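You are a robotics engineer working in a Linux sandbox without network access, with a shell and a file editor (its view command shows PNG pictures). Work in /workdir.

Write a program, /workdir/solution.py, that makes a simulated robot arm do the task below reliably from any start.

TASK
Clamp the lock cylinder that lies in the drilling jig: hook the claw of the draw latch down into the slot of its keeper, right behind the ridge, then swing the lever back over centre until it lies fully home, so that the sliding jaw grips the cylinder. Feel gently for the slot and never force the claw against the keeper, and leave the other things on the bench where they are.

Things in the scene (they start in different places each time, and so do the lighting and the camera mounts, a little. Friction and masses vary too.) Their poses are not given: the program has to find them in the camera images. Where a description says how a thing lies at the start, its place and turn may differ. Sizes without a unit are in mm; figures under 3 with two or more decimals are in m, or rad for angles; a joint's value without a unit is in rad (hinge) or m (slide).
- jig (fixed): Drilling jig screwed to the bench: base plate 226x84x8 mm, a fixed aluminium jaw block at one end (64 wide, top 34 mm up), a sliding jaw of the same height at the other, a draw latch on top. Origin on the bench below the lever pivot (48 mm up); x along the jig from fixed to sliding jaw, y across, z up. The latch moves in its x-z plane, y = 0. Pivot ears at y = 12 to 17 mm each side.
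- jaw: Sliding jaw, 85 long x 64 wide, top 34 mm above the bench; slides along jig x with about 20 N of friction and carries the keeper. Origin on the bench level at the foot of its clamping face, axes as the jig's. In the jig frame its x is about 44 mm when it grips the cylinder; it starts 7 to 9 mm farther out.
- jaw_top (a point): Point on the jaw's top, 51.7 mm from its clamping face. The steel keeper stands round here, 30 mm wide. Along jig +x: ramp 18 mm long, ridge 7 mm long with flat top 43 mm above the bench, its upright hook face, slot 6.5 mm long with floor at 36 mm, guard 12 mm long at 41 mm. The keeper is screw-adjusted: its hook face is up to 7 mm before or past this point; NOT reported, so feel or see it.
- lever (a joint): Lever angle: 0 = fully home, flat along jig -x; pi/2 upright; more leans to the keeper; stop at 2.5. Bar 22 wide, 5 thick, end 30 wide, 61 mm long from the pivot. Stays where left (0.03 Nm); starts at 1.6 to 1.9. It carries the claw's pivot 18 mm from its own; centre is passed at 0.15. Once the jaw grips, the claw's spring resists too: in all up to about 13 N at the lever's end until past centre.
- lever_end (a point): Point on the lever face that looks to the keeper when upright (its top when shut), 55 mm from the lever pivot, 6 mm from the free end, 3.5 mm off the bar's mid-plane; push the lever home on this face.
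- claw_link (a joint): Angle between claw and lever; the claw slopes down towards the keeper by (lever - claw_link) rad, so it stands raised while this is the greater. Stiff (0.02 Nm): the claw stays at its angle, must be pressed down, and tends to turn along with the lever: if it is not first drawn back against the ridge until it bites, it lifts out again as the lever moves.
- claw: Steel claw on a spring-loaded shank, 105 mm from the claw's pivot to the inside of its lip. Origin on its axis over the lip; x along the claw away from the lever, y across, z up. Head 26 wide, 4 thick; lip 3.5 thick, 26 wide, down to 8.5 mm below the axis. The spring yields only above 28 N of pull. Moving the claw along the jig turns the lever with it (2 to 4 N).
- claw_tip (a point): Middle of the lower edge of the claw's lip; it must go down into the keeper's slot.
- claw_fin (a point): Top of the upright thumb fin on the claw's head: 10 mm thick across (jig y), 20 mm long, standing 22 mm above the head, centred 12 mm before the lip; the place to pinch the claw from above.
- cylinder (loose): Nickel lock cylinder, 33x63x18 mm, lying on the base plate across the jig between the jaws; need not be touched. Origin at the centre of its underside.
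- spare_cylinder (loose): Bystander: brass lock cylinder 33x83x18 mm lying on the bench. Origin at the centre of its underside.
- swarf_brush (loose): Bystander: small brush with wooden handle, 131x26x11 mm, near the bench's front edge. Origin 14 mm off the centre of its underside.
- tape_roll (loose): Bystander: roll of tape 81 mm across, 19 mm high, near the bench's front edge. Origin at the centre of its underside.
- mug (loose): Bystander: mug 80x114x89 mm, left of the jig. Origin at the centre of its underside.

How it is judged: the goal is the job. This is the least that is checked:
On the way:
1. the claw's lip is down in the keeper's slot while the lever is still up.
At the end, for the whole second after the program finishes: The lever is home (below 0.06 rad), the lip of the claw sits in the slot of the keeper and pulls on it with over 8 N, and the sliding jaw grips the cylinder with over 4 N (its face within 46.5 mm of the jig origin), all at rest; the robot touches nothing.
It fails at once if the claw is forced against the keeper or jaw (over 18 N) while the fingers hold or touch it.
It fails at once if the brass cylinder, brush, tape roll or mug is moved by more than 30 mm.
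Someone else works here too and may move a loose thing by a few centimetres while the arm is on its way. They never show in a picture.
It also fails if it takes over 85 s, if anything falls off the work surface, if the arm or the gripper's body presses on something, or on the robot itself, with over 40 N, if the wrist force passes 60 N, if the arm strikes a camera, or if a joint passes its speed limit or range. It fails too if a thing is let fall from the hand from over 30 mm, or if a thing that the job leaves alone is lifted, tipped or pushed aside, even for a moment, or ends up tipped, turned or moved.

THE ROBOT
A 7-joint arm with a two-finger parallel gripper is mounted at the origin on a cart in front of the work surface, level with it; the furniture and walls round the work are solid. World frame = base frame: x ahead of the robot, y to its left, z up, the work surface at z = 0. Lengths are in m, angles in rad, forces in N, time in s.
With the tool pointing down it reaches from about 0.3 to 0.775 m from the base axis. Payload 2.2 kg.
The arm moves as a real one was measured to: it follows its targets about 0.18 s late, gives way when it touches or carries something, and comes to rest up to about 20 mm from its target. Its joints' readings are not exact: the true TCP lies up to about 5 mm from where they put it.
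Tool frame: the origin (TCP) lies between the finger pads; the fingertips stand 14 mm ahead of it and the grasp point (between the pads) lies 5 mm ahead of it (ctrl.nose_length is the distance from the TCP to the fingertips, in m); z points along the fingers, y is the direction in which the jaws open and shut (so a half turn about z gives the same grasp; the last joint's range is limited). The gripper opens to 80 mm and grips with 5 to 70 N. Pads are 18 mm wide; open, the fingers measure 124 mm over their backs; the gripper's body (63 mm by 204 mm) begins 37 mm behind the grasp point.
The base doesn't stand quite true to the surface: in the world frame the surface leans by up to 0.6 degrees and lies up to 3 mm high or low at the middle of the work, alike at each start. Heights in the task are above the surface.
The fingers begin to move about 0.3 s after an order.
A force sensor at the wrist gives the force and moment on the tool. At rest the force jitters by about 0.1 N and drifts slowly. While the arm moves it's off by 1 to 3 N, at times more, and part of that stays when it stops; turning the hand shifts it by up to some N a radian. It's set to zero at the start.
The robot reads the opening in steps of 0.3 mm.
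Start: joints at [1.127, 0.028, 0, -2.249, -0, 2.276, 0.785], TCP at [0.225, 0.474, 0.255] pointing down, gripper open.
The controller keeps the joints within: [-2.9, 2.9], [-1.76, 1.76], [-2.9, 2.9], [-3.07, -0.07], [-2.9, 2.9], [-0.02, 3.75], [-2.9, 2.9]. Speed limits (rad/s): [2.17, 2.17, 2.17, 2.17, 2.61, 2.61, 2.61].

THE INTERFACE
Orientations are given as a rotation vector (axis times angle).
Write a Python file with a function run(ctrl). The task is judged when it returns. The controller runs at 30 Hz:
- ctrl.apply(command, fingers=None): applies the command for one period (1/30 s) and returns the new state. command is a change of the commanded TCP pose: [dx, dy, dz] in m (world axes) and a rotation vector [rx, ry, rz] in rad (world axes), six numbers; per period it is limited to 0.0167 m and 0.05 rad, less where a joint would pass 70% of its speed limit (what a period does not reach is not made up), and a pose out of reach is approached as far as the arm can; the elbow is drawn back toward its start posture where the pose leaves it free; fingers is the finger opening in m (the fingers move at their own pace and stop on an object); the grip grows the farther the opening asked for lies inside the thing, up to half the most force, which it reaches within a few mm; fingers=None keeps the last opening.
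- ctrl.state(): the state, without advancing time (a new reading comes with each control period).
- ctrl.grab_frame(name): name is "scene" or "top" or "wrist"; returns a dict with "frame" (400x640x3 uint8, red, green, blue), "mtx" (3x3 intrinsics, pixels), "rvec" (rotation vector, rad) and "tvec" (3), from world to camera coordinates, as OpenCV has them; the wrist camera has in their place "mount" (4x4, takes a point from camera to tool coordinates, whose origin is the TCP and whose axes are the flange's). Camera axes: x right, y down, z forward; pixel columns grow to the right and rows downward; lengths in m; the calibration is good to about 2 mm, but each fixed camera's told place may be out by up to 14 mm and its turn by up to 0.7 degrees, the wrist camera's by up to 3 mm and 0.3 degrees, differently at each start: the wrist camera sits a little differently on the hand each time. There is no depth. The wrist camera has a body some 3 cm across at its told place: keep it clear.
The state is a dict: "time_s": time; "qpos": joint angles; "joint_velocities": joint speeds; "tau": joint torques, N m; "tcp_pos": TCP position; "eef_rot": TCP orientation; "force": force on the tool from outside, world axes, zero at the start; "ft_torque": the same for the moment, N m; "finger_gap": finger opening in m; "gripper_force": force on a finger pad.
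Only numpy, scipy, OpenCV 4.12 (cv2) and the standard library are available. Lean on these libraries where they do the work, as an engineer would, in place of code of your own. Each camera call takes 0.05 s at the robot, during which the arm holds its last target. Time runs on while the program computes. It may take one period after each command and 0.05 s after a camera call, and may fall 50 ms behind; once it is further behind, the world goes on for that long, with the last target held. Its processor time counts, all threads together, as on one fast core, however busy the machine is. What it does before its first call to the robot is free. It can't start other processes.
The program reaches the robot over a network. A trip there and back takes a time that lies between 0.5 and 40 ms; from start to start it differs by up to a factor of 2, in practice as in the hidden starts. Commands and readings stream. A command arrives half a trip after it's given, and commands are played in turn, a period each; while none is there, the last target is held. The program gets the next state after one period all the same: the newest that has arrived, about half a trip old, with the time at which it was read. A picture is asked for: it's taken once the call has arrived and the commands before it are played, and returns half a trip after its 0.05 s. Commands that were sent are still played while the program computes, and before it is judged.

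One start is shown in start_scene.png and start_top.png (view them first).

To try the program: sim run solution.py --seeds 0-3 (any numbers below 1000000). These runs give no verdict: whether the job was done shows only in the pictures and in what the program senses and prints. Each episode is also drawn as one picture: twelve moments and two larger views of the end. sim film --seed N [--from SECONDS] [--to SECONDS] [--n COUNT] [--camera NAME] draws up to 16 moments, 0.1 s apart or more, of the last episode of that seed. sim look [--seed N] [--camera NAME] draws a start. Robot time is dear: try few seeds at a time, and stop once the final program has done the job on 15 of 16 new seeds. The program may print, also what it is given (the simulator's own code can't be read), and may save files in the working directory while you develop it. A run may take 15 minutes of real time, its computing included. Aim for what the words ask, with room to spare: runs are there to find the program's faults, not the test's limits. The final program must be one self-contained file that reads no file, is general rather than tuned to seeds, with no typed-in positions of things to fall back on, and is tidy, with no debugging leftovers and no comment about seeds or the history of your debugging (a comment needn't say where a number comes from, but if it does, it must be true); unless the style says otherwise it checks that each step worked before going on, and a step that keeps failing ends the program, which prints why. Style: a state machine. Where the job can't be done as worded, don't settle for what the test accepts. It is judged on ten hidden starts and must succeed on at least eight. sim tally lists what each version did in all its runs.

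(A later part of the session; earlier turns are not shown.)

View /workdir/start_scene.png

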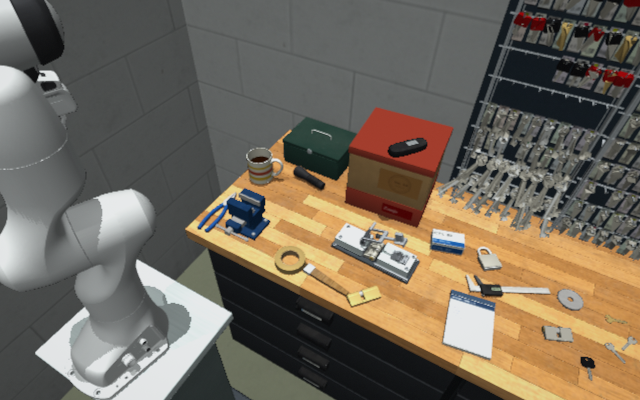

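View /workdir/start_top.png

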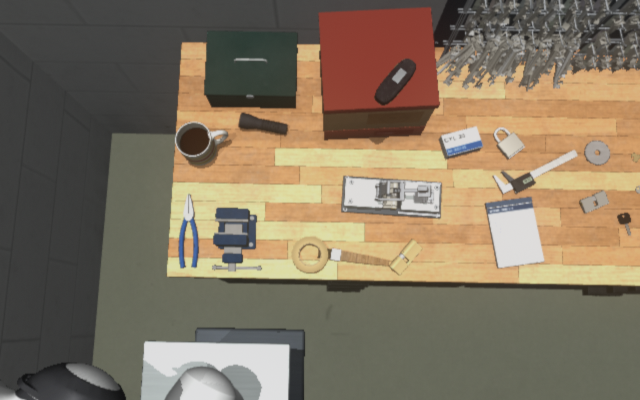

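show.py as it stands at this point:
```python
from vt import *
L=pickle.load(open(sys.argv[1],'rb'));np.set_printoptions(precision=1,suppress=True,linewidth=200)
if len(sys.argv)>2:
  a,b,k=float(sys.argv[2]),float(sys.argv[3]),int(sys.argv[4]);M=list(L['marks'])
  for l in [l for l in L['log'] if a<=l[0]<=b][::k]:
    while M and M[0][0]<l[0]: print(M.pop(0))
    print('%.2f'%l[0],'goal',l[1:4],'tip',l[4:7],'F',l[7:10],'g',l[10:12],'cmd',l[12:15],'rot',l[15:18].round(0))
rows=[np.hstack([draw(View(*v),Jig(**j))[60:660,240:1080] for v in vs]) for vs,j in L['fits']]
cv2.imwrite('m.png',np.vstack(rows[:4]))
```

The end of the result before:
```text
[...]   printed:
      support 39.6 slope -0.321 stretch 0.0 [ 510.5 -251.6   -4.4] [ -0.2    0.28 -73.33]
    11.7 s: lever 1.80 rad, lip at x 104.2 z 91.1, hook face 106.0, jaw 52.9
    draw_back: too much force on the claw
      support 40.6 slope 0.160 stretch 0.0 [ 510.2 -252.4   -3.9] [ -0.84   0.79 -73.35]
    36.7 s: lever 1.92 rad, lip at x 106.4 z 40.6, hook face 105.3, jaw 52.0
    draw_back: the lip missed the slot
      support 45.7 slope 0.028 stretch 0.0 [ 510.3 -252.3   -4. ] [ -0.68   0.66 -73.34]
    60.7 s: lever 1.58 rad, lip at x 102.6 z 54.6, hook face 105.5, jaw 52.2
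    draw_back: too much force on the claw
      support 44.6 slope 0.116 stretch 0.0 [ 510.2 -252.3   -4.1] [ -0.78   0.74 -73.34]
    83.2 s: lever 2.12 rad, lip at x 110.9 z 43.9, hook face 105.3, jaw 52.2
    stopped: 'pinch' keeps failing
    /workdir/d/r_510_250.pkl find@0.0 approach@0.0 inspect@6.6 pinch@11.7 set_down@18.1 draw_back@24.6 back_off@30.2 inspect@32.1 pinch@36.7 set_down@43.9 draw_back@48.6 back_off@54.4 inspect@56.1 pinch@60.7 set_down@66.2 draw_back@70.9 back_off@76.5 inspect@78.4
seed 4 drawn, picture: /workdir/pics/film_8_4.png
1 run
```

```bash
cd /workdir; python3 show.py d/r_510_250.pkl 13.5 32 4; python3 show.py d/r_510_250.pkl 46 55 5
```

View /workdir/m.png

```bash
cd /workdir; sim film --seed 4 --from 16 --to 31 --n 12 --camera wrist
```

```text
(0.0, 'find')
(0.0, 'approach')
(6.6, 'inspect')
(11.7167, 'pinch')
13.52 goal [ 80.1 -14.8 139.5] tip [ 81.  -20.9 136.1] F [-0.8  0.1 -0.1] g [40.  0.] cmd [ 76.6 -17.8 147.5] rot [-54. -25.  -2.]
13.65 goal [ 79.3 -11.9 140.3] tip [ 78.4 -13.6 139. ] F [-1.6  0.  -0.7] g [40.  0.] cmd [ 77.4 -17.1 147.8] rot [-33. -18.  -2.]
13.78 goal [ 79.2 -11.2 140.5] tip [ 77.1 -10.5 141.1] F [-1.   0.1 -0.2] g [40.  0.] cmd [ 78.7 -17.8 146.7] rot [-8. -9. -3.]
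13.92 goal [ 79.2 -11.2 140.5] tip [ 77.9 -11.8 141. ] F [-1.   0.3 -0.5] g [40.  0.] cmd [ 78.9 -16.5 146.4] rot [ 5. -5. -2.]
14.05 goal [ 79.2 -11.2 140.5] tip [ 79.2 -13.5 140.9] F [-0.8 -0.1  0. ] g [40.  0.] cmd [ 78.  -14.2 146.5] rot [ 8. -6. -1.]
14.18 goal [ 79.2 -11.2 140.5] tip [ 79.1 -13.3 140.9] F [-0.8  0.1 -0.2] g [40.  0.] cmd [ 78.  -13.3 146.3] rot [ 8. -6.  0.]
14.32 goal [ 79.2 -11.2 140.5] tip [ 79.  -13.2 140.9] F [-0.8  0.2 -0.3] g [40.  0.] cmd [ 78.1 -12.6 146.1] rot [ 8. -6.  1.]
14.45 goal [ 79.2 -11.2 140.5] tip [ 78.7 -12.9 140.9] F [-0.7  0.1 -0.2] g [40.  0.] cmd [ 78.3 -12.  145.9] rot [ 8. -6.  1.]
14.58 goal [ 79.2 -11.2 140.5] tip [ 78.  -12.  140.9] F [-0.8  0.1  0. ] g [40.  0.] cmd [ 79.1 -12.1 145.7] rot [ 7. -5.  0.]
14.72 goal [ 79.2 -11.2 140.5] tip [ 77.4 -11.3 140.9] F [-1.   0.2 -0.3] g [40.  0.] cmd [ 80.3 -12.6 145.5] rot [ 6. -5. -0.]
14.85 goal [ 79.2 -11.2 140.5] tip [ 77.6 -11.5 141. ] F [-0.6  0.1 -0.3] g [40.  0.] cmd [ 81.  -12.6 145.3] rot [ 5. -4.  0.]
14.98 goal [ 79.2 -11.2 140.5] tip [ 78.4 -12.4 141. ] F [-0.7  0.1 -0.4] g [40.  0.] cmd [ 81.  -11.7 145.1] rot [ 4. -3.  2.]
15.12 goal [ 79.2 -11.2 140.5] tip [ 78.7 -12.7 141.1] F [-0.4 -0.1 -0.4] g [40.  0.] cmd [ 80.8 -10.7 144.8] rot [ 4. -3.  1.]
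15.25 goal [ 79.2 -11.2 140.4] tip [ 78.1 -12.  141.1] F [-0. -0. -0.] g [40.  0.] cmd [ 81.4 -10.6 144.5] rot [ 3. -3. -0.]
15.38 goal [ 79.5 -10.9 139.3] tip [ 77.6 -11.4 141.2] F [-0.   0.3  0.1] g [40.  0.] cmd [ 82.7 -10.6 143.1] rot [ 3. -2. -1.]
15.52 goal [ 80.1 -10.1 137. ] tip [ 77.9 -11.7 141.2] F [-0.3 -0.1  0.3] g [40.  0.] cmd [ 84.   -9.6 140. ] rot [ 2. -2. -1.]
15.65 goal [ 81.1  -9.  133.7] tip [ 78.6 -12.5 141.1] F [-0.2  0.   0.3] g [40.  0.] cmd [ 85.3  -7.  134.4] rot [ 2. -2. -0.]
15.78 goal [ 82.2  -7.8 129.7] tip [ 78.3 -12.4 138.8] F [-0.1 -0.3  0.6] g [40.  0.] cmd [ 87.7  -3.7 127.7] rot [ 2. -3. -0.]
15.92 goal [ 83.4  -6.3 125.3] tip [ 78.1 -11.  133.3] F [ 0.  -0.1  0.4] g [40.  0.] cmd [ 91.4  -0.9 122.7] rot [ 2. -3. -0.]
16.05 goal [ 84.7  -4.9 120.7] tip [ 80.   -8.4 126.8] F [-0.1 -0.6 -0.4] g [40.  0.] cmd [ 94.    0.7 119.3] rot [ 2. -4. -1.]
16.18 goal [ 85.9  -3.5 116.3] tip [ 83.3  -5.9 121.5] F [-0.3  0.  -0. ] g [40.  0.] cmd [ 94.7   1.6 115.8] rot [ 1. -3. -0.]
16.32 goal [ 87.   -2.2 112.3] tip [ 85.9  -4.5 117.6] F [ 0.  -0.2  0. ] g [40.  0.] cmd [ 94.6   3.  111.6] rot [ 2. -3.  0.]
16.45 goal [ 87.9  -1.1 109. ] tip [ 86.7  -3.3 114. ] F [-0.4 -0.1  0.2] g [40.  0.] cmd [ 95.4   4.6 107.6] rot [ 2. -2.  0.]
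16.58 goal [ 88.6  -0.4 106.6] tip [ 86.8  -1.8 110.3] F [ 0.4 -0.  -0. ] g [40.  0.] cmd [ 96.9   5.4 105. ] rot [ 1. -2. -0.]
16.72 goal [ 88.9  -0.  105.5] tip [ 87.5  -0.4 106.8] F [-0.   0.4 -0. ] g [40.  0.] cmd [ 97.9   5.3 104.4] rot [ 1. -2. -0.]
16.85 goal [ 88.9   0.  105.5] tip [ 89.    0.2 104.7] F [-0.2  0.   0.3] g [40.  0.] cmd [ 97.4   5.1 105.2] rot [ 1. -2. -0.]
16.98 goal [ 88.9   0.  105.5] tip [ 90.    0.1 104.4] F [-0.1 -0.   0.2] g [40.  0.] cmd [ 96.2   5.1 105.9] rot [ 1. -1.  0.]
17.12 goal [ 88.9   0.  105.5] tip [ 90.    0.4 104.6] F [-0.3 -0.1  0.3] g [40.  0.] cmd [ 95.6   4.9 106.1] rot [ 1. -1.  0.]
17.25 goal [ 88.9   0.  105.5] tip [ 89.5   1.1 104.7] F [-0.2  0.   0.3] g [40.  0.] cmd [ 95.6   4.1 106.4] rot [ 1. -0.  0.]
17.38 goal [ 88.9   0.  105.5] tip [ 89.4   1.3 104.7] F [-0.4  0.   0.4] g [40.  0.] cmd [ 95.6   3.3 106.7] rot [ 0.  0. -0.]
17.52 goal [ 88.9   0.  105.5] tip [ 89.9   0.8 104.8] F [-0.3  0.2  0.1] g [37.9  0. ] cmd [ 95.    3.2 106.9] rot [0. 0. 0.]
17.65 goal [ 88.9   0.  105.5] tip [ 90.3   0.3 104.8] F [-0.3  0.2  0.1] g [25.9  0. ] cmd [ 94.1   3.4 107.1] rot [1. 0. 0.]
17.78 goal [ 88.9   0.  105.5] tip [ 89.7   0.7 104.2] F [-1.3 -0.7 -1.2] g [19.7 34.9] cmd [ 94.2   2.8 108. ] rot [ 0.  0. -1.]
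17.92 goal [ 88.9   0.  105.5] tip [ 89.7   0.6 104.1] F [-1.2 -0.7 -1.1] g [19.7 34.9] cmd [ 93.8   2.7 108.6] rot [ 0. -0. -1.]
18.05 goal [ 88.9   0.  105.5] tip [ 89.7   0.6 104.1] F [-1.2 -0.7 -1.3] g [19.7 34.9] cmd [ 93.5   2.5 109.2] rot [ 0. -0. -0.]
(18.15, 'set_down')
18.18 goal [ 88.9   0.  105.5] tip [ 89.7   0.7 104.1] F [-1.3 -0.9 -1.4] g [19.7 34.9] cmd [ 93.2   2.2 109.7] rot [ 0. -0. -1.]
18.32 goal [ 89.1   0.  105.1] tip [ 89.7   0.7 104.2] F [-1.4 -1.  -1.7] g [19.7 34.9] cmd [ 93.1   1.9 109.8] rot [ 5.  1. -1.]
18.45 goal [ 89.7   0.  104.2] tip [ 89.7   0.7 104.2] F [-1.4 -1.1 -1.8] g [19.7 34.9] cmd [ 93.3   1.6 109.2] rot [13.  5. -0.]
18.58 goal [ 90.4   0.  102.8] tip [ 89.7   0.5 104.2] F [-1.1 -1.  -2.2] g [19.7 35. ] cmd [ 94.2   1.5 107.6] rot [23. 11.  2.]
18.72 goal [ 91.3   0.  101.1] tip [ 89.7  -0.3 104. ] F [ 0.5  0.7 -2.4] g [19.7 35. ] cmd [ 95.7   1.9 105.2] rot [34. 18.  5.]
18.85 goal [92.4  0.  99.1] tip [ 89.9  -0.5 103.2] F [ 1.5  1.9 -3.6] g [19.7 35.1] cmd [ 97.7   2.4 101.8] rot [40. 21.  8.]
18.98 goal [93.5  0.  96.7] tip [ 91.   -0.6 100.4] F [ 1.6  1.7 -3. ] g [19.7 35. ] cmd [99.4  2.6 99.3] rot [41. 18. 11.]
19.12 goal [94.7  0.  94.2] tip [92.  -0.6 97.4] F [ 0.6  1.2 -2.7] g [19.7 35. ] cmd [101.    2.9  97.3] rot [41. 13. 13.]
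19.25 goal [95.8 -0.  91.5] tip [92.7 -0.5 95. ] F [-0.2  1.3 -2.6] g [19.7 35. ] cmd [103.    3.1  94.6] rot [44.  9. 10.]
19.38 goal [96.9 -0.  88.6] tip [93.5 -0.6 92.1] F [-0.6  1.5 -2.3] g [19.7 35. ] cmd [105.2   3.3  91.7] rot [44.  8.  8.]
19.52 goal [98.   0.  85.8] tip [94.5 -0.6 89. ] F [-1.3  0.9 -2.6] g [19.7 35. ] cmd [107.3   3.5  89.3] rot [42.  7.  7.]
19.65 goal [98.9  0.  83. ] tip [95.6 -0.6 85.9] F [-1.6  1.1 -2.5] g [19.7 35. ] cmd [109.    3.8  86.8] rot [40.  5.  6.]
19.78 goal [99.7  0.  80.2] tip [96.7 -0.5 82.8] F [-2.2  0.4 -2.8] g [19.7 35. ] cmd [110.5   4.   84.6] rot [37.  3.  5.]
19.92 goal [100.4   0.   77.7] tip [97.6 -0.5 79.9] F [-1.9  0.6 -2.5] g [19.7 35. ] cmd [111.9   4.2  82.5] rot [34.  2.  4.]
20.05 goal [100.9   0.   75.4] tip [98.3 -0.5 77.1] F [-2.5  0.8 -2.8] g [19.7 35. ] cmd [113.1   4.4  80.8] rot [30.  0.  3.]
20.18 goal [101.3   0.   73.4] tip [99.  -0.5 74.6] F [-3.4  0.4 -2.5] g [19.7 35. ] cmd [114.3   4.6  79.4] rot [25. -1.  2.]
20.32 goal [101.7   0.   71.8] tip [99.5 -0.5 72.4] F [-3.5  0.1 -2.5] g [19.7 35. ] cmd [115.3   4.8  78.5] rot [19. -3.  1.]
20.45 goal [101.9   0.   70.7] tip [100.   -0.5  70.6] F [-4.   0.1 -3. ] g [19.7 35. ] cmd [116.   5.  78.] rot [13. -5.  0.]
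20.58 goal [102.   -0.   70.1] tip [100.7  -0.4  69.2] F [-3.9 -0.4 -3.1] g [19.7 35. ] cmd [116.4   5.1  78.2] rot [ 6. -6. -0.]
20.72 goal [102.   0.  70.] tip [101.2  -0.3  68.4] F [-4.2 -0.8 -3.2] g [19.7 35. ] cmd [116.5   5.2  78.9] rot [-1. -7. -0.]
20.85 goal [102.   0.  70.] tip [101.4  -0.3  68.1] F [-4.4 -1.1 -3.6] g [19.7 35. ] cmd [116.6   5.3  79.7] rot [-4. -7. -1.]
20.98 goal [102.   0.  70.] tip [101.4  -0.2  68.2] F [-4.5 -1.3 -3.7] g [19.7 35. ] cmd [116.8   5.3  80.4] rot [-5. -6. -1.]
21.12 goal [102.   0.  70.] tip [101.4  -0.1  68.2] F [-4.5 -1.5 -3.8] g [19.7 35.1] cmd [117.    5.3  81. ] rot [-5. -5. -1.]
21.25 goal [102.   0.  70.] tip [101.4  -0.   68.3] F [-4.5 -1.8 -3.8] g [19.7 35.1] cmd [117.3   5.3  81.7] rot [-6. -4. -1.]
21.38 goal [102.   0.  70.] tip [101.4   0.   68.3] F [-4.6 -1.9 -3.9] g [19.7 35.1] cmd [117.5   5.2  82.3] rot [-6. -3. -2.]
21.52 goal [102.   0.  70.] tip [101.4   0.1  68.3] F [-4.8 -2.1 -4. ] g [19.7 35.1] cmd [117.7   5.2  83. ] rot [-7. -3. -2.]
21.65 goal [102.   0.  70.] tip [101.5   0.   68.4] F [-5.  -2.1 -4.1] g [19.7 35.1] cmd [117.9   5.2  83.6] rot [-7. -2. -2.]
21.78 goal [102.   0.  70.] tip [101.6   0.   68.4] F [-5.2 -1.9 -4.3] g [19.7 35.1] cmd [118.    5.2  84.2] rot [-7. -2. -2.]
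21.92 goal [102.   0.  70.] tip [101.7  -0.   68.4] F [-5.2 -1.8 -4.3] g [19.7 35.1] cmd [118.1   5.2  84.8] rot [-7. -1. -1.]
22.05 goal [102.   0.  70.] tip [101.8  -0.   68.5] F [-5.3 -1.5 -4.4] g [19.7 35.1] cmd [118.1   5.2  85.4] rot [-7. -1. -1.]
22.18 goal [102.   0.  70.] tip [101.8  -0.   68.5] F [-0.1  0.2 -0.3] g [19.7 35.1] cmd [118.1   5.2  86. ] rot [-8. -1. -1.]
22.32 goal [102.    0.   69.9] tip [101.9  -0.1  68.5] F [-0.2  0.3 -0.3] g [19.7 35.1] cmd [118.1   5.3  86.4] rot [-7. -0. -1.]
22.45 goal [102.1   0.   69.7] tip [102.   -0.1  68.6] F [-0.3  0.5 -0.5] g [19.7 35.1] cmd [118.2   5.3  86.8] rot [-5.  1. -1.]
22.58 goal [102.2   0.   69.4] tip [102.1  -0.1  68.6] F [-0.2  0.4 -0.6] g [19.7 35.1] cmd [118.2   5.4  86.8] rot [-2.  2. -1.]
22.72 goal [102.3  -0.   68.9] tip [102.1  -0.1  68.6] F [-0.3  0.2 -0.7] g [19.7 35.1] cmd [118.3   5.4  86.6] rot [ 2.  3. -0.]
22.85 goal [102.4   0.   68.4] tip [102.2  -0.1  68.6] F [-0.3  0.2 -0.8] g [19.7 35.1] cmd [118.5   5.5  86.2] rot [6. 4. 0.]
22.98 goal [102.6   0.   67.8] tip [102.2  -0.3  68.7] F [ 0.2  0.9 -1.7] g [19.7 35.2] cmd [118.8   5.6  85.2] rot [8. 4. 0.]
23.12 goal [102.7   0.   67.2] tip [102.2  -0.4  68.9] F [ 0.3  1.2 -2.4] g [19.7 35.3] cmd [119.2   5.9  83.7] rot [11.  4.  0.]
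23.25 goal [102.9   0.   66.4] tip [102.2  -0.4  68.6] F [ 0.3  1.4 -2.5] g [19.7 35.3] cmd [119.7   6.1  82.1] rot [13.  4.  0.]
23.38 goal [103.1  -0.   65.6] tip [102.4  -0.4  67.5] F [ 0.4  1.3 -2.4] g [19.7 35.3] cmd [120.1   6.2  81.1] rot [14.  3. -0.]
23.52 goal [103.3  -0.   64.8] tip [102.5  -0.3  66.4] F [ 0.3  1.  -1.9] g [19.7 35.2] cmd [120.5   6.3  80.3] rot [13.  2. -0.]
23.65 goal [103.5   0.   63.9] tip [102.7  -0.3  65.5] F [ 0.1  0.8 -2.3] g [19.7 35.2] cmd [121.    6.4  79.2] rot [13.  2. -1.]
23.78 goal [103.7   0.   62.9] tip [102.8  -0.3  64.6] F [-0.   0.6 -1.9] g [19.7 35.2] cmd [121.5   6.5  78.1] rot [13.  1. -1.]
23.92 goal [103.9   0.   62. ] tip [102.9  -0.2  63.5] F [-0.1  0.6 -1.6] g [19.7 35.2] cmd [122.    6.6  77.1] rot [13.  1. -1.]
24.05 goal [104.1   0.   61. ] tip [103.   -0.2  62.5] F [-0.6  0.3 -1.5] g [19.7 35.2] cmd [122.6   6.6  76. ] rot [13. -0. -2.]
24.18 goal [104.3   0.   60. ] tip [103.   -0.2  62.4] F [-1.2 -0.2 -0.7] g [19.7 35.4] cmd [123.2   6.7  74.3] rot [14. -1. -3.]
24.32 goal [104.5   0.   59. ] tip [103.1  -0.2  62.3] F [-2.  -1.   0.6] g [19.7 35.6] cmd [124.    6.8  72. ] rot [15. -1. -4.]
24.45 goal [104.6   0.   58.1] tip [103.1  -0.2  62.2] F [-2.9 -1.1  0.6] g [20.  35.2] cmd [124.8   6.9  69.4] rot [16. -1. -4.]
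(24.55, 'draw_back')
24.58 goal [102.8  -0.1  61.7] tip [103.1  -0.2  61.8] F [-3.2 -1.9  3.6] g [20.  35.3] cmd [125.2   6.8  67.5] rot [10. -2. -4.]
24.72 goal [101.9  -0.1  61.6] tip [103.1  -0.1  61.7] F [-4.  -1.8  4.7] g [20.  35.6] cmd [124.3   6.8  67.4] rot [-1. -5. -5.]
24.85 goal [101.   -0.1  62.1] tip [103.1  -0.1  61.7] F [-4.  -2.4  4.9] g [20.  35.7] cmd [123.3   6.8  67.8] rot [-3. -5. -5.]
24.98 goal [100.   -0.1  62.5] tip [103.   -0.1  61.7] F [-3.8 -2.9  4.5] g [20.  35.7] cmd [122.4   6.8  68.2] rot [-3. -4. -4.]
25.12 goal [99.1 -0.1 62.7] tip [103.   -0.   61.8] F [-3.8 -3.2  4.2] g [20.  35.7] cmd [121.5   6.7  68.4] rot [-4. -4. -4.]
25.25 goal [98.2 -0.1 62.8] tip [103.1  -0.   61.8] F [-3.9 -3.6  4.1] g [20.  35.7] cmd [120.5   6.7  68.6] rot [-4. -4. -4.]
25.38 goal [97.2 -0.1 62.8] tip [103.    0.   61.8] F [-4.  -3.8  4. ] g [20.  35.7] cmd [119.6   6.6  68.6] rot [-5. -3. -3.]
25.52 goal [96.3 -0.1 62.9] tip [103.    0.   61.8] F [-3.9 -4.1  4. ] g [20.  35.7] cmd [118.7   6.5  68.6] rot [-5. -3. -3.]
25.65 goal [95.4 -0.1 62.9] tip [103.    0.   61.8] F [-3.5 -4.1  4.3] g [20.  35.7] cmd [117.7   6.5  68.7] rot [-5. -3. -3.]
25.78 goal [94.4 -0.1 63.1] tip [103.    0.   61.7] F [-3.2 -4.2  4.5] g [20.  35.8] cmd [116.8   6.4  68.9] rot [-6. -2. -3.]
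25.92 goal [93.5 -0.1 63.4] tip [102.9   0.   61.7] F [-2.8 -4.   4.7] g [20.  35.8] cmd [115.9   6.3  69.2] rot [-6. -2. -2.]
26.05 goal [92.6 -0.1 63.8] tip [102.9   0.   61.7] F [-2.6 -4.2  4.8] g [20.  35.8] cmd [114.9   6.3  69.6] rot [-7. -2. -2.]
26.18 goal [91.6 -0.1 64.3] tip [102.9   0.1  61.7] F [-2.2 -4.1  5. ] g [20.  35.8] cmd [114.    6.2  70. ] rot [-7. -2. -2.]
26.32 goal [90.7 -0.1 65. ] tip [102.9   0.1  61.6] F [-2.6 -4.5  6. ] g [20.  35.8] cmd [113.1   6.   70.7] rot [-7. -1. -2.]
26.45 goal [89.8 -0.1 66. ] tip [102.9   0.   61.7] F [-2.3 -4.3  5.6] g [20.  35.7] cmd [112.1   5.7  71.8] rot [-6. -0. -1.]
26.58 goal [88.8 -0.1 66.7] tip [102.9  -0.1  61.7] F [-2.  -3.   4.9] g [20.  35.6] cmd [111.2   5.3  72.5] rot [-5.  1.  0.]
26.72 goal [87.9 -0.1 67.1] tip [102.9  -0.1  61.7] F [-1.5 -2.2  4.4] g [20.  35.6] cmd [110.3   4.8  72.8] rot [-4.  2.  1.]
26.85 goal [87.  -0.1 67.2] tip [102.9  -0.1  61.7] F [-0.9 -1.9  3.7] g [20.  35.5] cmd [109.3   4.1  72.9] rot [-2.  3.  1.]
26.98 goal [86.  -0.1 67. ] tip [102.8  -0.1  61.7] F [-0.5 -1.6  3.7] g [20.  35.4] cmd [108.4   3.4  72.8] rot [-1.  4.  2.]
27.12 goal [85.1 -0.1 66.8] tip [102.8  -0.1  61.7] F [ 0.  -1.1  3.5] g [20.  35.4] cmd [107.5   2.6  72.6] rot [0. 5. 2.]
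27.25 goal [84.2 -0.1 66.5] tip [102.8  -0.1  61.7] F [ 0.6 -0.4  3.5] g [20.  35.4] cmd [106.5   1.7  72.3] rot [1. 6. 3.]
27.38 goal [83.2 -0.1 66.3] tip [102.8  -0.2  61.7] F [ 1.2 -0.   3.4] g [20.  35.3] cmd [105.6   0.7  72. ] rot [2. 7. 3.]
27.52 goal [82.3 -0.1 65.9] tip [102.8  -0.2  61.7] F [1.8 0.4 3.3] g [20.  35.3] cmd [104.7  -0.3  71.7] rot [3. 7. 3.]
27.65 goal [81.4 -0.1 65.6] tip [102.7  -0.3  61.7] F [2.3 1.  3.2] g [20.  35.3] cmd [103.7  -1.5  71.3] rot [3. 8. 4.]
27.78 goal [80.4 -0.1 65.2] tip [102.7  -0.3  61.6] F [2.8 1.8 3.2] g [20.  35.3] cmd [102.8  -2.7  70.9] rot [4. 9. 4.]
27.92 goal [79.5 -0.1 64.7] tip [102.7  -0.3  61.6] F [3.4 2.4 3. ] g [20.  35.3] cmd [101.9  -4.   70.5] rot [4. 9. 4.]
28.05 goal [78.6 -0.1 64.2] tip [102.7  -0.4  61.6] F [4.  2.3 3. ] g [20.  35.3] cmd [100.9  -5.3  70. ] rot [ 5. 10.  4.]
28.18 goal [77.6 -0.1 63.6] tip [102.6  -0.5  61.6] F [4.6 2.7 2.7] g [20.  35.2] cmd [100.   -6.8  69.3] rot [ 6. 10.  5.]
28.32 goal [76.7 -0.1 62.9] tip [102.6  -0.7  61.6] F [5.6 3.  2.9] g [20.  35.2] cmd [99.1 -8.2 68.6] rot [ 6. 11.  5.]
28.45 goal [75.8 -0.1 62.3] tip [102.5  -0.8  61.6] F [6.1 3.5 3.2] g [20.  35.2] cmd [98.1 -9.7 68.1] rot [ 7. 11.  5.]
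28.58 goal [74.8 -0.1 61.9] tip [102.4  -1.1  61.6] F [6.5 3.6 3.2] g [20.  35.3] cmd [ 97.2 -11.   67.7] rot [ 7. 11.  6.]
28.72 goal [73.9 -0.1 61.5] tip [102.2  -1.4  61.6] F [7.  4.1 3.3] g [20.  35.3] cmd [ 96.3 -12.4  67.2] rot [ 7. 11.  6.]
28.85 goal [73.  -0.1 61.1] tip [101.9  -1.6  61.6] F [7.3 5.1 3. ] g [20.  35.3] cmd [ 95.3 -13.7  66.8] rot [ 6. 10.  6.]
28.98 goal [72.1 -0.1 60.6] tip [101.5  -1.8  61.6] F [7.5 5.4 3.3] g [20.  35.2] cmd [ 94.5 -15.1  66.4] rot [ 6. 10.  6.]
29.12 goal [71.3 -0.1 60.2] tip [101.1  -2.   61.6] F [7.4 6.1 3.3] g [20.  35.3] cmd [ 93.7 -16.3  66. ] rot [ 6. 10.  6.]
29.25 goal [70.5 -0.1 59.9] tip [100.6  -2.3  61.6] F [7.6 6.6 3.2] g [20.  35.2] cmd [ 92.8 -17.5  65.6] rot [ 5. 10.  6.]
29.38 goal [69.8 -0.1 59.5] tip [100.1  -2.5  61.6] F [8.1 7.4 3.3] g [20.  35.2] cmd [ 92.2 -18.7  65.2] rot [4. 9. 6.]
29.52 goal [69.3 -0.1 59. ] tip [98.9 -3.  60.8] F [8.3 8.5 1.8] g [20.  34.9] cmd [ 91.6 -19.7  64.7] rot [3. 8. 6.]
29.65 goal [69.1 -0.1 57.7] tip [97.8 -3.4 60. ] F [7.6 9.7 2.3] g [19.7 34.7] cmd [ 91.5 -19.8  63.5] rot [-0.  7.  8.]
29.78 goal [68.4 -0.1 56.9] tip [97.7 -3.4 59.9] F [8.1 9.9 2.7] g [19.7 34.6] cmd [ 90.8 -20.6  62.7] rot [-1.  6.  8.]
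29.92 goal [67.8 -0.1 56.3] tip [97.4 -3.5 59.6] F [ 8.1 10.3  3.1] g [19.7 34.6] cmd [ 90.2 -21.4  62. ] rot [-1.  6.  7.]
30.05 goal [67.3 -0.1 55.9] tip [97.1 -3.5 59.5] F [ 8.3 10.3  3.5] g [19.7 34.5] cmd [ 89.7 -22.2  61.6] rot [-1.  6.  7.]
30.18 goal [66.8 -0.1 55.7] tip [97.1 -3.5 59.4] F [ 8.4 10.5  3.8] g [19.7 34.5] cmd [ 89.2 -23.1  61.4] rot [-1.  6.  6.]
(30.2167, 'back_off')
30.32 goal [97.1 -3.5 59.4] tip [97.  -3.6 59.4] F [ 8.6 10.9  3.7] g [19.7 34.5] cmd [ 89.1 -23.3  61.4] rot [-1.  6.  5.]
30.45 goal [97.1 -3.5 59.4] tip [97.  -3.6 59.5] F [ 8.7 11.1  3.4] g [19.7 34.5] cmd [ 89.2 -23.3  61.4] rot [-1.  6.  5.]
30.58 goal [97.1 -3.5 59.4] tip [96.6 -4.5 59. ] F [7.2 7.2 4.4] g [22.2  0.1] cmd [ 89.2 -23.3  61.4] rot [-1.  5.  3.]
30.72 goal [97.1 -3.5 59.4] tip [ 93.4 -12.4  55.6] F [4.7 1.4 5.4] g [33.9  0.3] cmd [ 92.3 -16.   64.7] rot [-2. -6. -2.]
30.85 goal [97.1 -3.5 59.4] tip [ 93.1 -14.2  55.9] F [5.3 1.4 4.9] g [39.7  0. ] cmd [ 94.3 -10.6  66.8] rot [-1. -8. -1.]
30.98 goal [97.1 -3.5 59.4] tip [ 93.4 -13.   58.2] F [5.3 1.5 4.6] g [40.  0.] cmd [95.6 -6.8 66.2] rot [ 2. -5. -3.]
31.12 goal [97.4 -4.  60.9] tip [ 93.3 -10.7  60. ] F [5.1 1.8 4.5] g [40.  0.] cmd [97.5 -5.  66.2] rot [ 4. -3. -6.]
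31.25 goal [98.7 -5.8 66.6] tip [93.3 -8.3 61.4] F [5.3 2.  5. ] g [40.  0.] cmd [100.5  -6.5  70.6] rot [  5.  -1. -10.]
31.38 goal [100.6  -8.6  75.4] tip [94.8 -7.2 63.6] F [5.1 1.5 4.7] g [40.  0.] cmd [103.8  -9.8  80.6] rot [  4.   0. -11.]
31.52 goal [103.  -12.   86.1] tip [98.1 -7.3 67.9] F [4.8 1.7 4.3] g [40.  0.] cmd [106.3 -15.1  95.5] rot [  3.   1. -11.]
31.65 goal [105.5 -15.5  97.3] tip [102.1 -10.   77.9] F [5.1 1.2 4.3] g [40.  0.] cmd [108.  -19.8 110.2] rot [  2.   1. -11.]
31.78 goal [107.8 -18.8 107.6] tip [106.4 -14.3  93.6] F [4.6 1.3 4.9] g [40.  0.] cmd [108.8 -23.  119.3] rot [  1.   2. -11.]
31.92 goal [109.6 -21.4 115.8] tip [110.1 -17.9 108.9] F [5.4 1.8 4.8] g [40.  0.] cmd [108.5 -25.3 122.9] rot [  3.   4. -11.]
(0.0, 'find')
(0.0, 'approach')
(6.6, 'inspect')
(11.7167, 'pinch')
(18.15, 'set_down')
(24.55, 'draw_back')
(30.2167, 'back_off')
(32.1167, 'inspect')
(36.6833, 'pinch')
(43.8917, 'set_down')
46.02 goal [101.3  -0.   69.5] tip [100.4   0.4  68.4] F [-4.1  1.9 -3.9] g [19.7 35. ] cmd [109.7  -7.4  83.2] rot [-11.  -2.  -2.]
46.19 goal [101.3   0.   69.8] tip [100.5   0.4  69.1] F [-4.2  1.7 -4.3] g [19.7 35. ] cmd [110.1  -7.6  83.8] rot [-8. -1. -2.]
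46.36 goal [101.3   0.   70. ] tip [100.6   0.4  69.6] F [-4.2  1.9 -4.3] g [19.7 35. ] cmd [110.5  -7.8  84. ] rot [-5. -0. -2.]
46.52 goal [101.3   0.   70. ] tip [100.6   0.4  69.8] F [-4.3  2.2 -4.4] g [19.7 35. ] cmd [110.9  -7.9  84.1] rot [-3.  0. -1.]
46.69 goal [101.4   0.   70. ] tip [100.7   0.3  69.9] F [-0.1  0.2 -0.1] g [19.7 35. ] cmd [111.1  -8.1  84.1] rot [-2.  0. -1.]
46.86 goal [101.4   0.   69.8] tip [100.8   0.3  69.9] F [-0.1  0.3 -0.1] g [19.7 35. ] cmd [111.4  -8.3  83.9] rot [ 0.  1. -1.]
47.02 goal [101.5  -0.   69.4] tip [100.8   0.3  69.9] F [-0.1  0.2 -0. ] g [19.7 35. ] cmd [111.9  -8.4  83.4] rot [ 4.  2. -1.]
47.19 goal [101.7   0.   68.8] tip [100.8   0.3  69.9] F [-0.   0.1 -0.1] g [19.7 35. ] cmd [112.5  -8.6  82.5] rot [ 8.  3. -1.]
47.36 goal [101.9   0.   68.2] tip [100.8   0.2  69.8] F [-0.   0.1 -0.2] g [19.7 35. ] cmd [113.1  -8.7  81.1] rot [15.  5. -0.]
47.52 goal [102.1   0.   67.4] tip [100.9   0.2  69.8] F [-0.   0.4 -0.2] g [19.7 35. ] cmd [113.8  -8.7  79.1] rot [22.  7.  1.]
47.69 goal [102.3  -0.   66.4] tip [100.8  -0.3  69.6] F [1.3 1.7 0. ] g [19.7 35.1] cmd [114.8  -8.5  76.8] rot [29.  8.  2.]
47.86 goal [102.5  -0.   65.4] tip [100.8  -0.6  69.5] F [ 1.9  3.3 -0.5] g [19.7 35.1] cmd [115.9  -7.8  73.8] rot [33.  8.  2.]
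48.02 goal [102.8   0.   64.4] tip [101.1  -0.6  67.7] F [1.6 3.3 0.1] g [19.7 35.1] cmd [116.9  -7.5  71.6] rot [31.  4.  0.]
48.19 goal [103.    0.   63.2] tip [101.5  -0.6  65.5] F [0.6 2.9 0.9] g [19.7 35. ] cmd [117.7  -7.3  70.7] rot [26.  0. -0.]
48.36 goal [103.3   0.   62. ] tip [101.7  -0.6  64.2] F [0.1 3.3 0.6] g [19.7 35. ] cmd [118.7  -6.9  69.1] rot [25. -3. -2.]
48.52 goal [103.5   0.   60.8] tip [101.8  -0.6  63.4] F [-0.6  3.1  2.3] g [19.7 35.1] cmd [119.7  -6.7  67.3] rot [24. -4. -3.]
(48.625, 'draw_back')
48.69 goal [101.4  -0.7  63. ] tip [101.9  -0.7  63.3] F [-2.1  2.2  3.1] g [19.7 35.3] cmd [119.9  -6.4  65.2] rot [18. -5. -4.]
48.86 goal [100.2  -0.7  62.8] tip [101.9  -0.7  63.2] F [-2.8  1.8  4.4] g [19.7 35.5] cmd [118.7  -6.4  65. ] rot [ 7. -7. -3.]
49.02 goal [99.1 -0.7 63.1] tip [101.9  -0.6  63.2] F [-2.5  1.3  4.4] g [19.7 35.5] cmd [117.5  -6.4  65.3] rot [ 6. -6. -2.]
49.19 goal [97.9 -0.7 63.3] tip [101.9  -0.6  63.3] F [-2.6  0.8  4.2] g [19.7 35.5] cmd [116.4  -6.5  65.5] rot [ 5. -6. -1.]
49.36 goal [96.7 -0.7 63.4] tip [101.9  -0.6  63.3] F [-2.5  0.6  4.2] g [19.7 35.5] cmd [115.2  -6.5  65.6] rot [ 4. -5.  0.]
49.52 goal [95.6 -0.7 63.5] tip [101.9  -0.5  63.3] F [-2.4  0.5  4.2] g [19.7 35.5] cmd [114.   -6.6  65.7] rot [ 3. -5.  1.]
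49.69 goal [94.4 -0.7 63.6] tip [101.9  -0.5  63.3] F [-2.2  0.2  4. ] g [19.7 35.5] cmd [112.9  -6.7  65.8] rot [ 2. -4.  2.]
49.86 goal [93.2 -0.7 63.6] tip [101.8  -0.5  63.3] F [-2.2 -0.1  4. ] g [19.7 35.6] cmd [111.7  -6.8  65.8] rot [ 2. -4.  2.]
50.02 goal [92.1 -0.7 63.6] tip [101.8  -0.5  63.3] F [-1.4  0.1  3.8] g [19.7 35.6] cmd [110.5  -6.9  65.8] rot [ 1. -3.  3.]
50.19 goal [90.9 -0.7 63.4] tip [101.8  -0.5  63.3] F [-0.6  0.5  3.3] g [19.7 35.6] cmd [109.4  -6.9  65.6] rot [ 0. -3.  3.]
50.36 goal [89.7 -0.7 62.8] tip [101.7  -0.5  63.3] F [0.1 0.7 3.1] g [19.7 35.6] cmd [108.2  -7.   65. ] rot [-0. -3.  4.]
50.52 goal [88.6 -0.7 62.1] tip [101.7  -0.5  63.2] F [0.9 1.  2.9] g [19.7 35.6] cmd [107.   -7.4  64.4] rot [-1. -3.  4.]
50.69 goal [87.4 -0.7 63.1] tip [101.6  -0.3  63.8] F [2.  0.3 4.7] g [20.  34.4] cmd [105.9  -8.2  65.3] rot [-4. -1.  8.]
50.86 goal [86.2 -0.7 63.5] tip [101.5  -0.4  63.8] F [2.4 1.  4.2] g [20.  34.5] cmd [104.7  -8.9  65.7] rot [-6.  0.  9.]
51.02 goal [85.1 -0.7 63.6] tip [101.5  -0.5  63.8] F [2.9 1.1 4.4] g [20.  34.5] cmd [103.5  -9.8  65.9] rot [-6.  0.  9.]
51.19 goal [83.9 -0.7 64. ] tip [101.5  -0.5  63.8] F [3.3 1.2 4.7] g [20.  34.5] cmd [102.4 -10.8  66.2] rot [-6.  0.  9.]
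51.36 goal [82.7 -0.7 64.5] tip [101.4  -0.6  63.8] F [3.6 1.6 4.9] g [20.  34.5] cmd [101.2 -11.9  66.7] rot [-6.  0.  9.]
51.52 goal [81.6 -0.7 65.1] tip [101.4  -0.6  63.8] F [4.1 1.9 4.9] g [20.  34.5] cmd [100.  -13.2  67.3] rot [-6.  1.  9.]
51.69 goal [80.4 -0.7 65.5] tip [101.4  -0.9  63.8] F [4.8 2.6 4.2] g [20.  34.5] cmd [ 98.9 -14.4  67.7] rot [-4.  2.  9.]
51.86 goal [79.2 -0.7 65.6] tip [101.3  -1.2  63.8] F [5.7 3.2 3.9] g [20.  34.4] cmd [ 97.7 -15.6  67.8] rot [-2.  3.  9.]
52.02 goal [78.1 -0.7 65.5] tip [101.3  -1.4  63.9] F [6.1 3.9 3.9] g [20.  34.4] cmd [ 96.5 -16.8  67.7] rot [-0.  4.  9.]
52.19 goal [76.9 -0.7 65.4] tip [101.2  -1.6  64.2] F [6.7 4.5 3.7] g [20.  34.5] cmd [ 95.4 -18.2  67.6] rot [1. 5. 8.]
52.36 goal [75.7 -0.7 65.2] tip [101.1  -1.8  64.5] F [7.2 5.1 3.7] g [20.  34.5] cmd [ 94.2 -19.6  67.4] rot [3. 6. 7.]
52.52 goal [74.7 -0.7 64.9] tip [101.   -2.   64.7] F [7.6 5.7 3.5] g [20.  34.5] cmd [ 93.2 -21.1  67.1] rot [4. 7. 7.]
52.69 goal [73.8 -0.7 64.6] tip [100.4  -2.2  64.9] F [7.9 6.3 3.6] g [20.  34.5] cmd [ 92.3 -22.5  66.8] rot [3. 7. 7.]
52.86 goal [73.  -0.7 64.4] tip [99.6 -2.4 65. ] F [7.9 6.9 3.9] g [20.  34.5] cmd [ 91.5 -23.7  66.7] rot [2. 7. 6.]
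53.02 goal [72.2 -0.7 64.4] tip [98.7 -2.5 65.3] F [7.6 7.3 3.9] g [20.  34.5] cmd [ 90.6 -24.9  66.6] rot [2. 6. 5.]
53.19 goal [71.2 -0.7 64.3] tip [97.7 -2.7 65.5] F [7.7 7.8 3.9] g [20.  34.5] cmd [ 89.7 -26.   66.5] rot [1. 6. 5.]
53.36 goal [70.4 -0.7 64.3] tip [96.6 -2.8 65.6] F [7.8 8.1 4.1] g [20.  34.5] cmd [ 88.8 -26.9  66.5] rot [0. 5. 4.]
53.52 goal [69.5 -0.7 64.3] tip [95.5 -2.9 65.8] F [7.6 9.  4.3] g [20.  34.5] cmd [ 88.  -27.9  66.5] rot [-0.  5.  4.]
53.69 goal [68.5 -0.7 64.5] tip [94.5 -3.  65.9] F [7.6 9.3 3.9] g [20.  34.5] cmd [ 87.  -28.7  66.7] rot [-1.  5.  3.]
53.86 goal [67.5 -0.7 64.3] tip [93.5 -3.1 66. ] F [7.4 9.6 3.7] g [20.  34.5] cmd [ 86.  -29.5  66.5] rot [-1.  5.  3.]
54.02 goal [66.5 -0.7 64.1] tip [92.4 -3.2 66. ] F [ 7.6 10.   3.8] g [20.  34.5] cmd [ 84.9 -30.2  66.3] rot [-1.  5.  2.]
54.19 goal [93.6 -5.5 73. ] tip [91.4 -3.3 66. ] F [ 7.4 10.1  3.4] g [20.  34.6] cmd [ 86.8 -32.5  73.3] rot [-1.  4.  2.]
54.36 goal [95.6 -8.6 82.8] tip [91.2 -3.6 68.1] F [ 5.6 11.1  0.8] g [20.  34.9] cmd [ 90.3 -36.7  85.9] rot [1. 5. 1.]
(54.3583, 'back_off')
54.52 goal [91.2 -3.6 68.1] tip [91.1 -4.8 72.8] F [ 4.6  9.6 -0.7] g [20.3 34.9] cmd [ 90.4 -36.2  82.1] rot [ 5.  7. -3.]
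54.69 goal [91.2 -3.6 68.1] tip [90.8 -5.9 74.6] F [5.  9.1 0.5] g [20.6  0.8] cmd [ 90.6 -33.8  76.8] rot [ 5.  7. -3.]
54.86 goal [91.2 -3.6 68.1] tip [ 92.3 -20.5  71.4] F [ 4.2 -2.9  4.5] g [34.5  0. ] cmd [ 89.5 -23.5  76.1] rot [ -4. -10.   2.]
```

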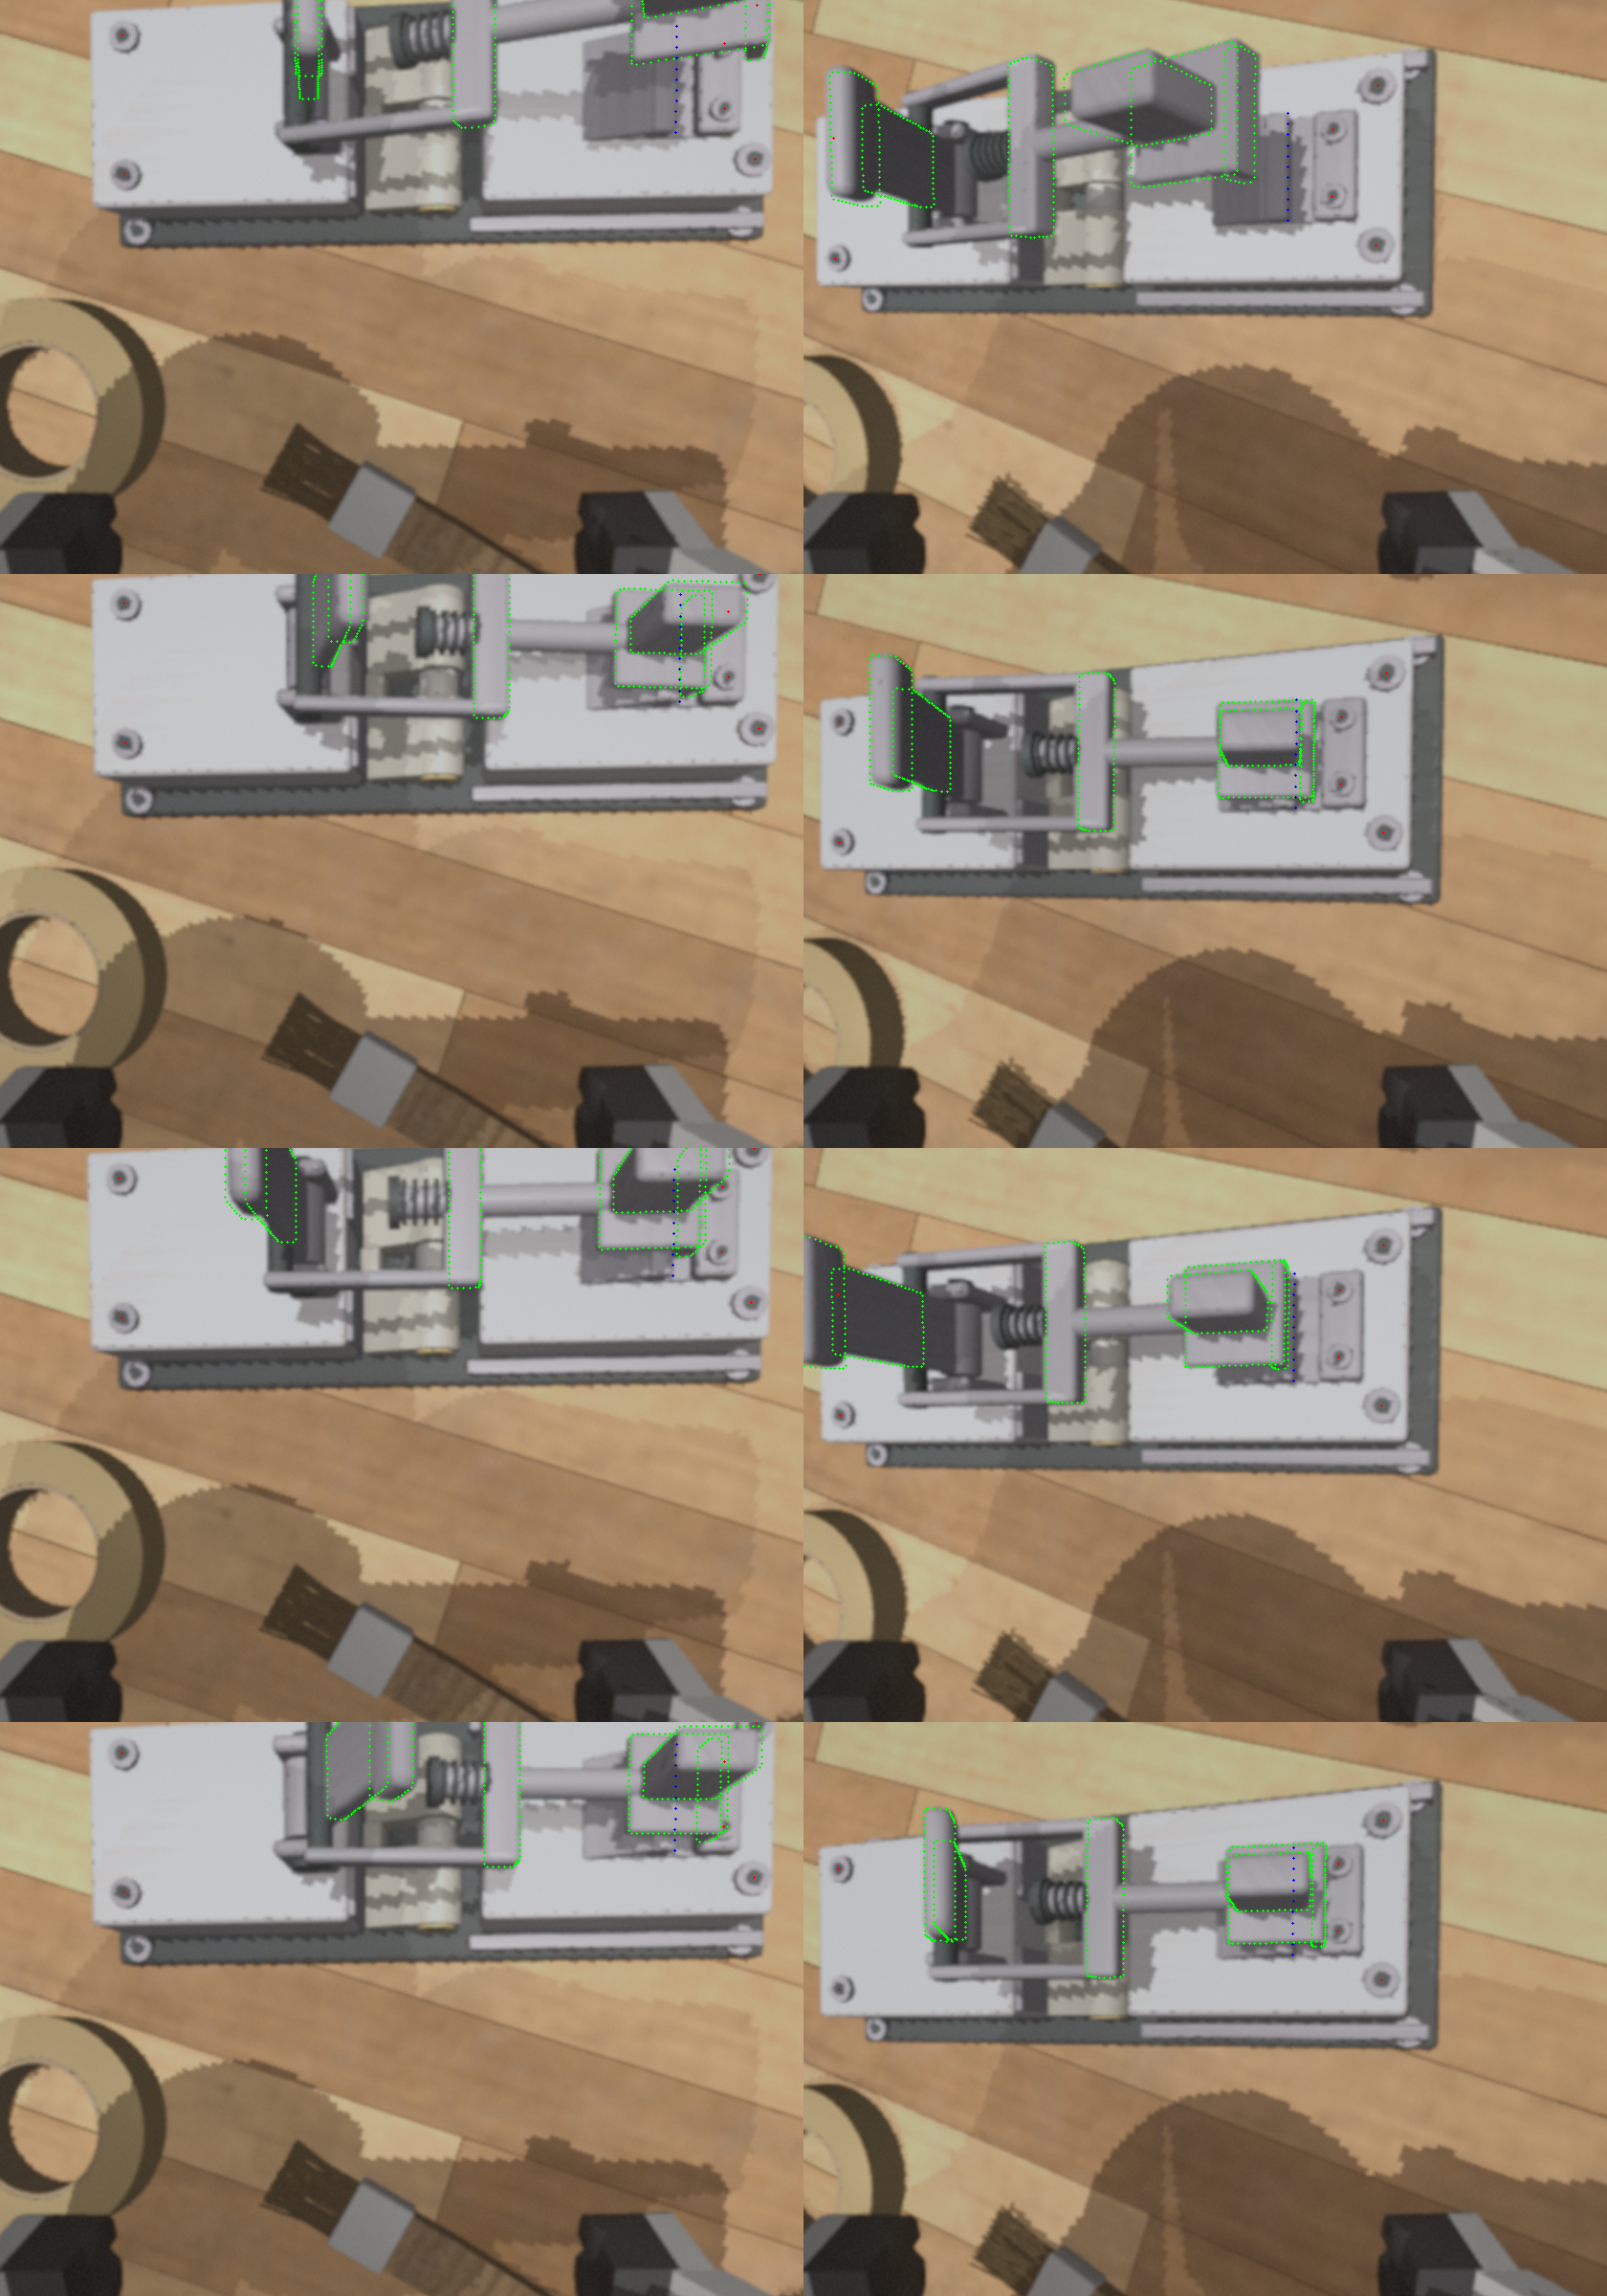

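```text
picture: /workdir/pics/part_0_4.png
```

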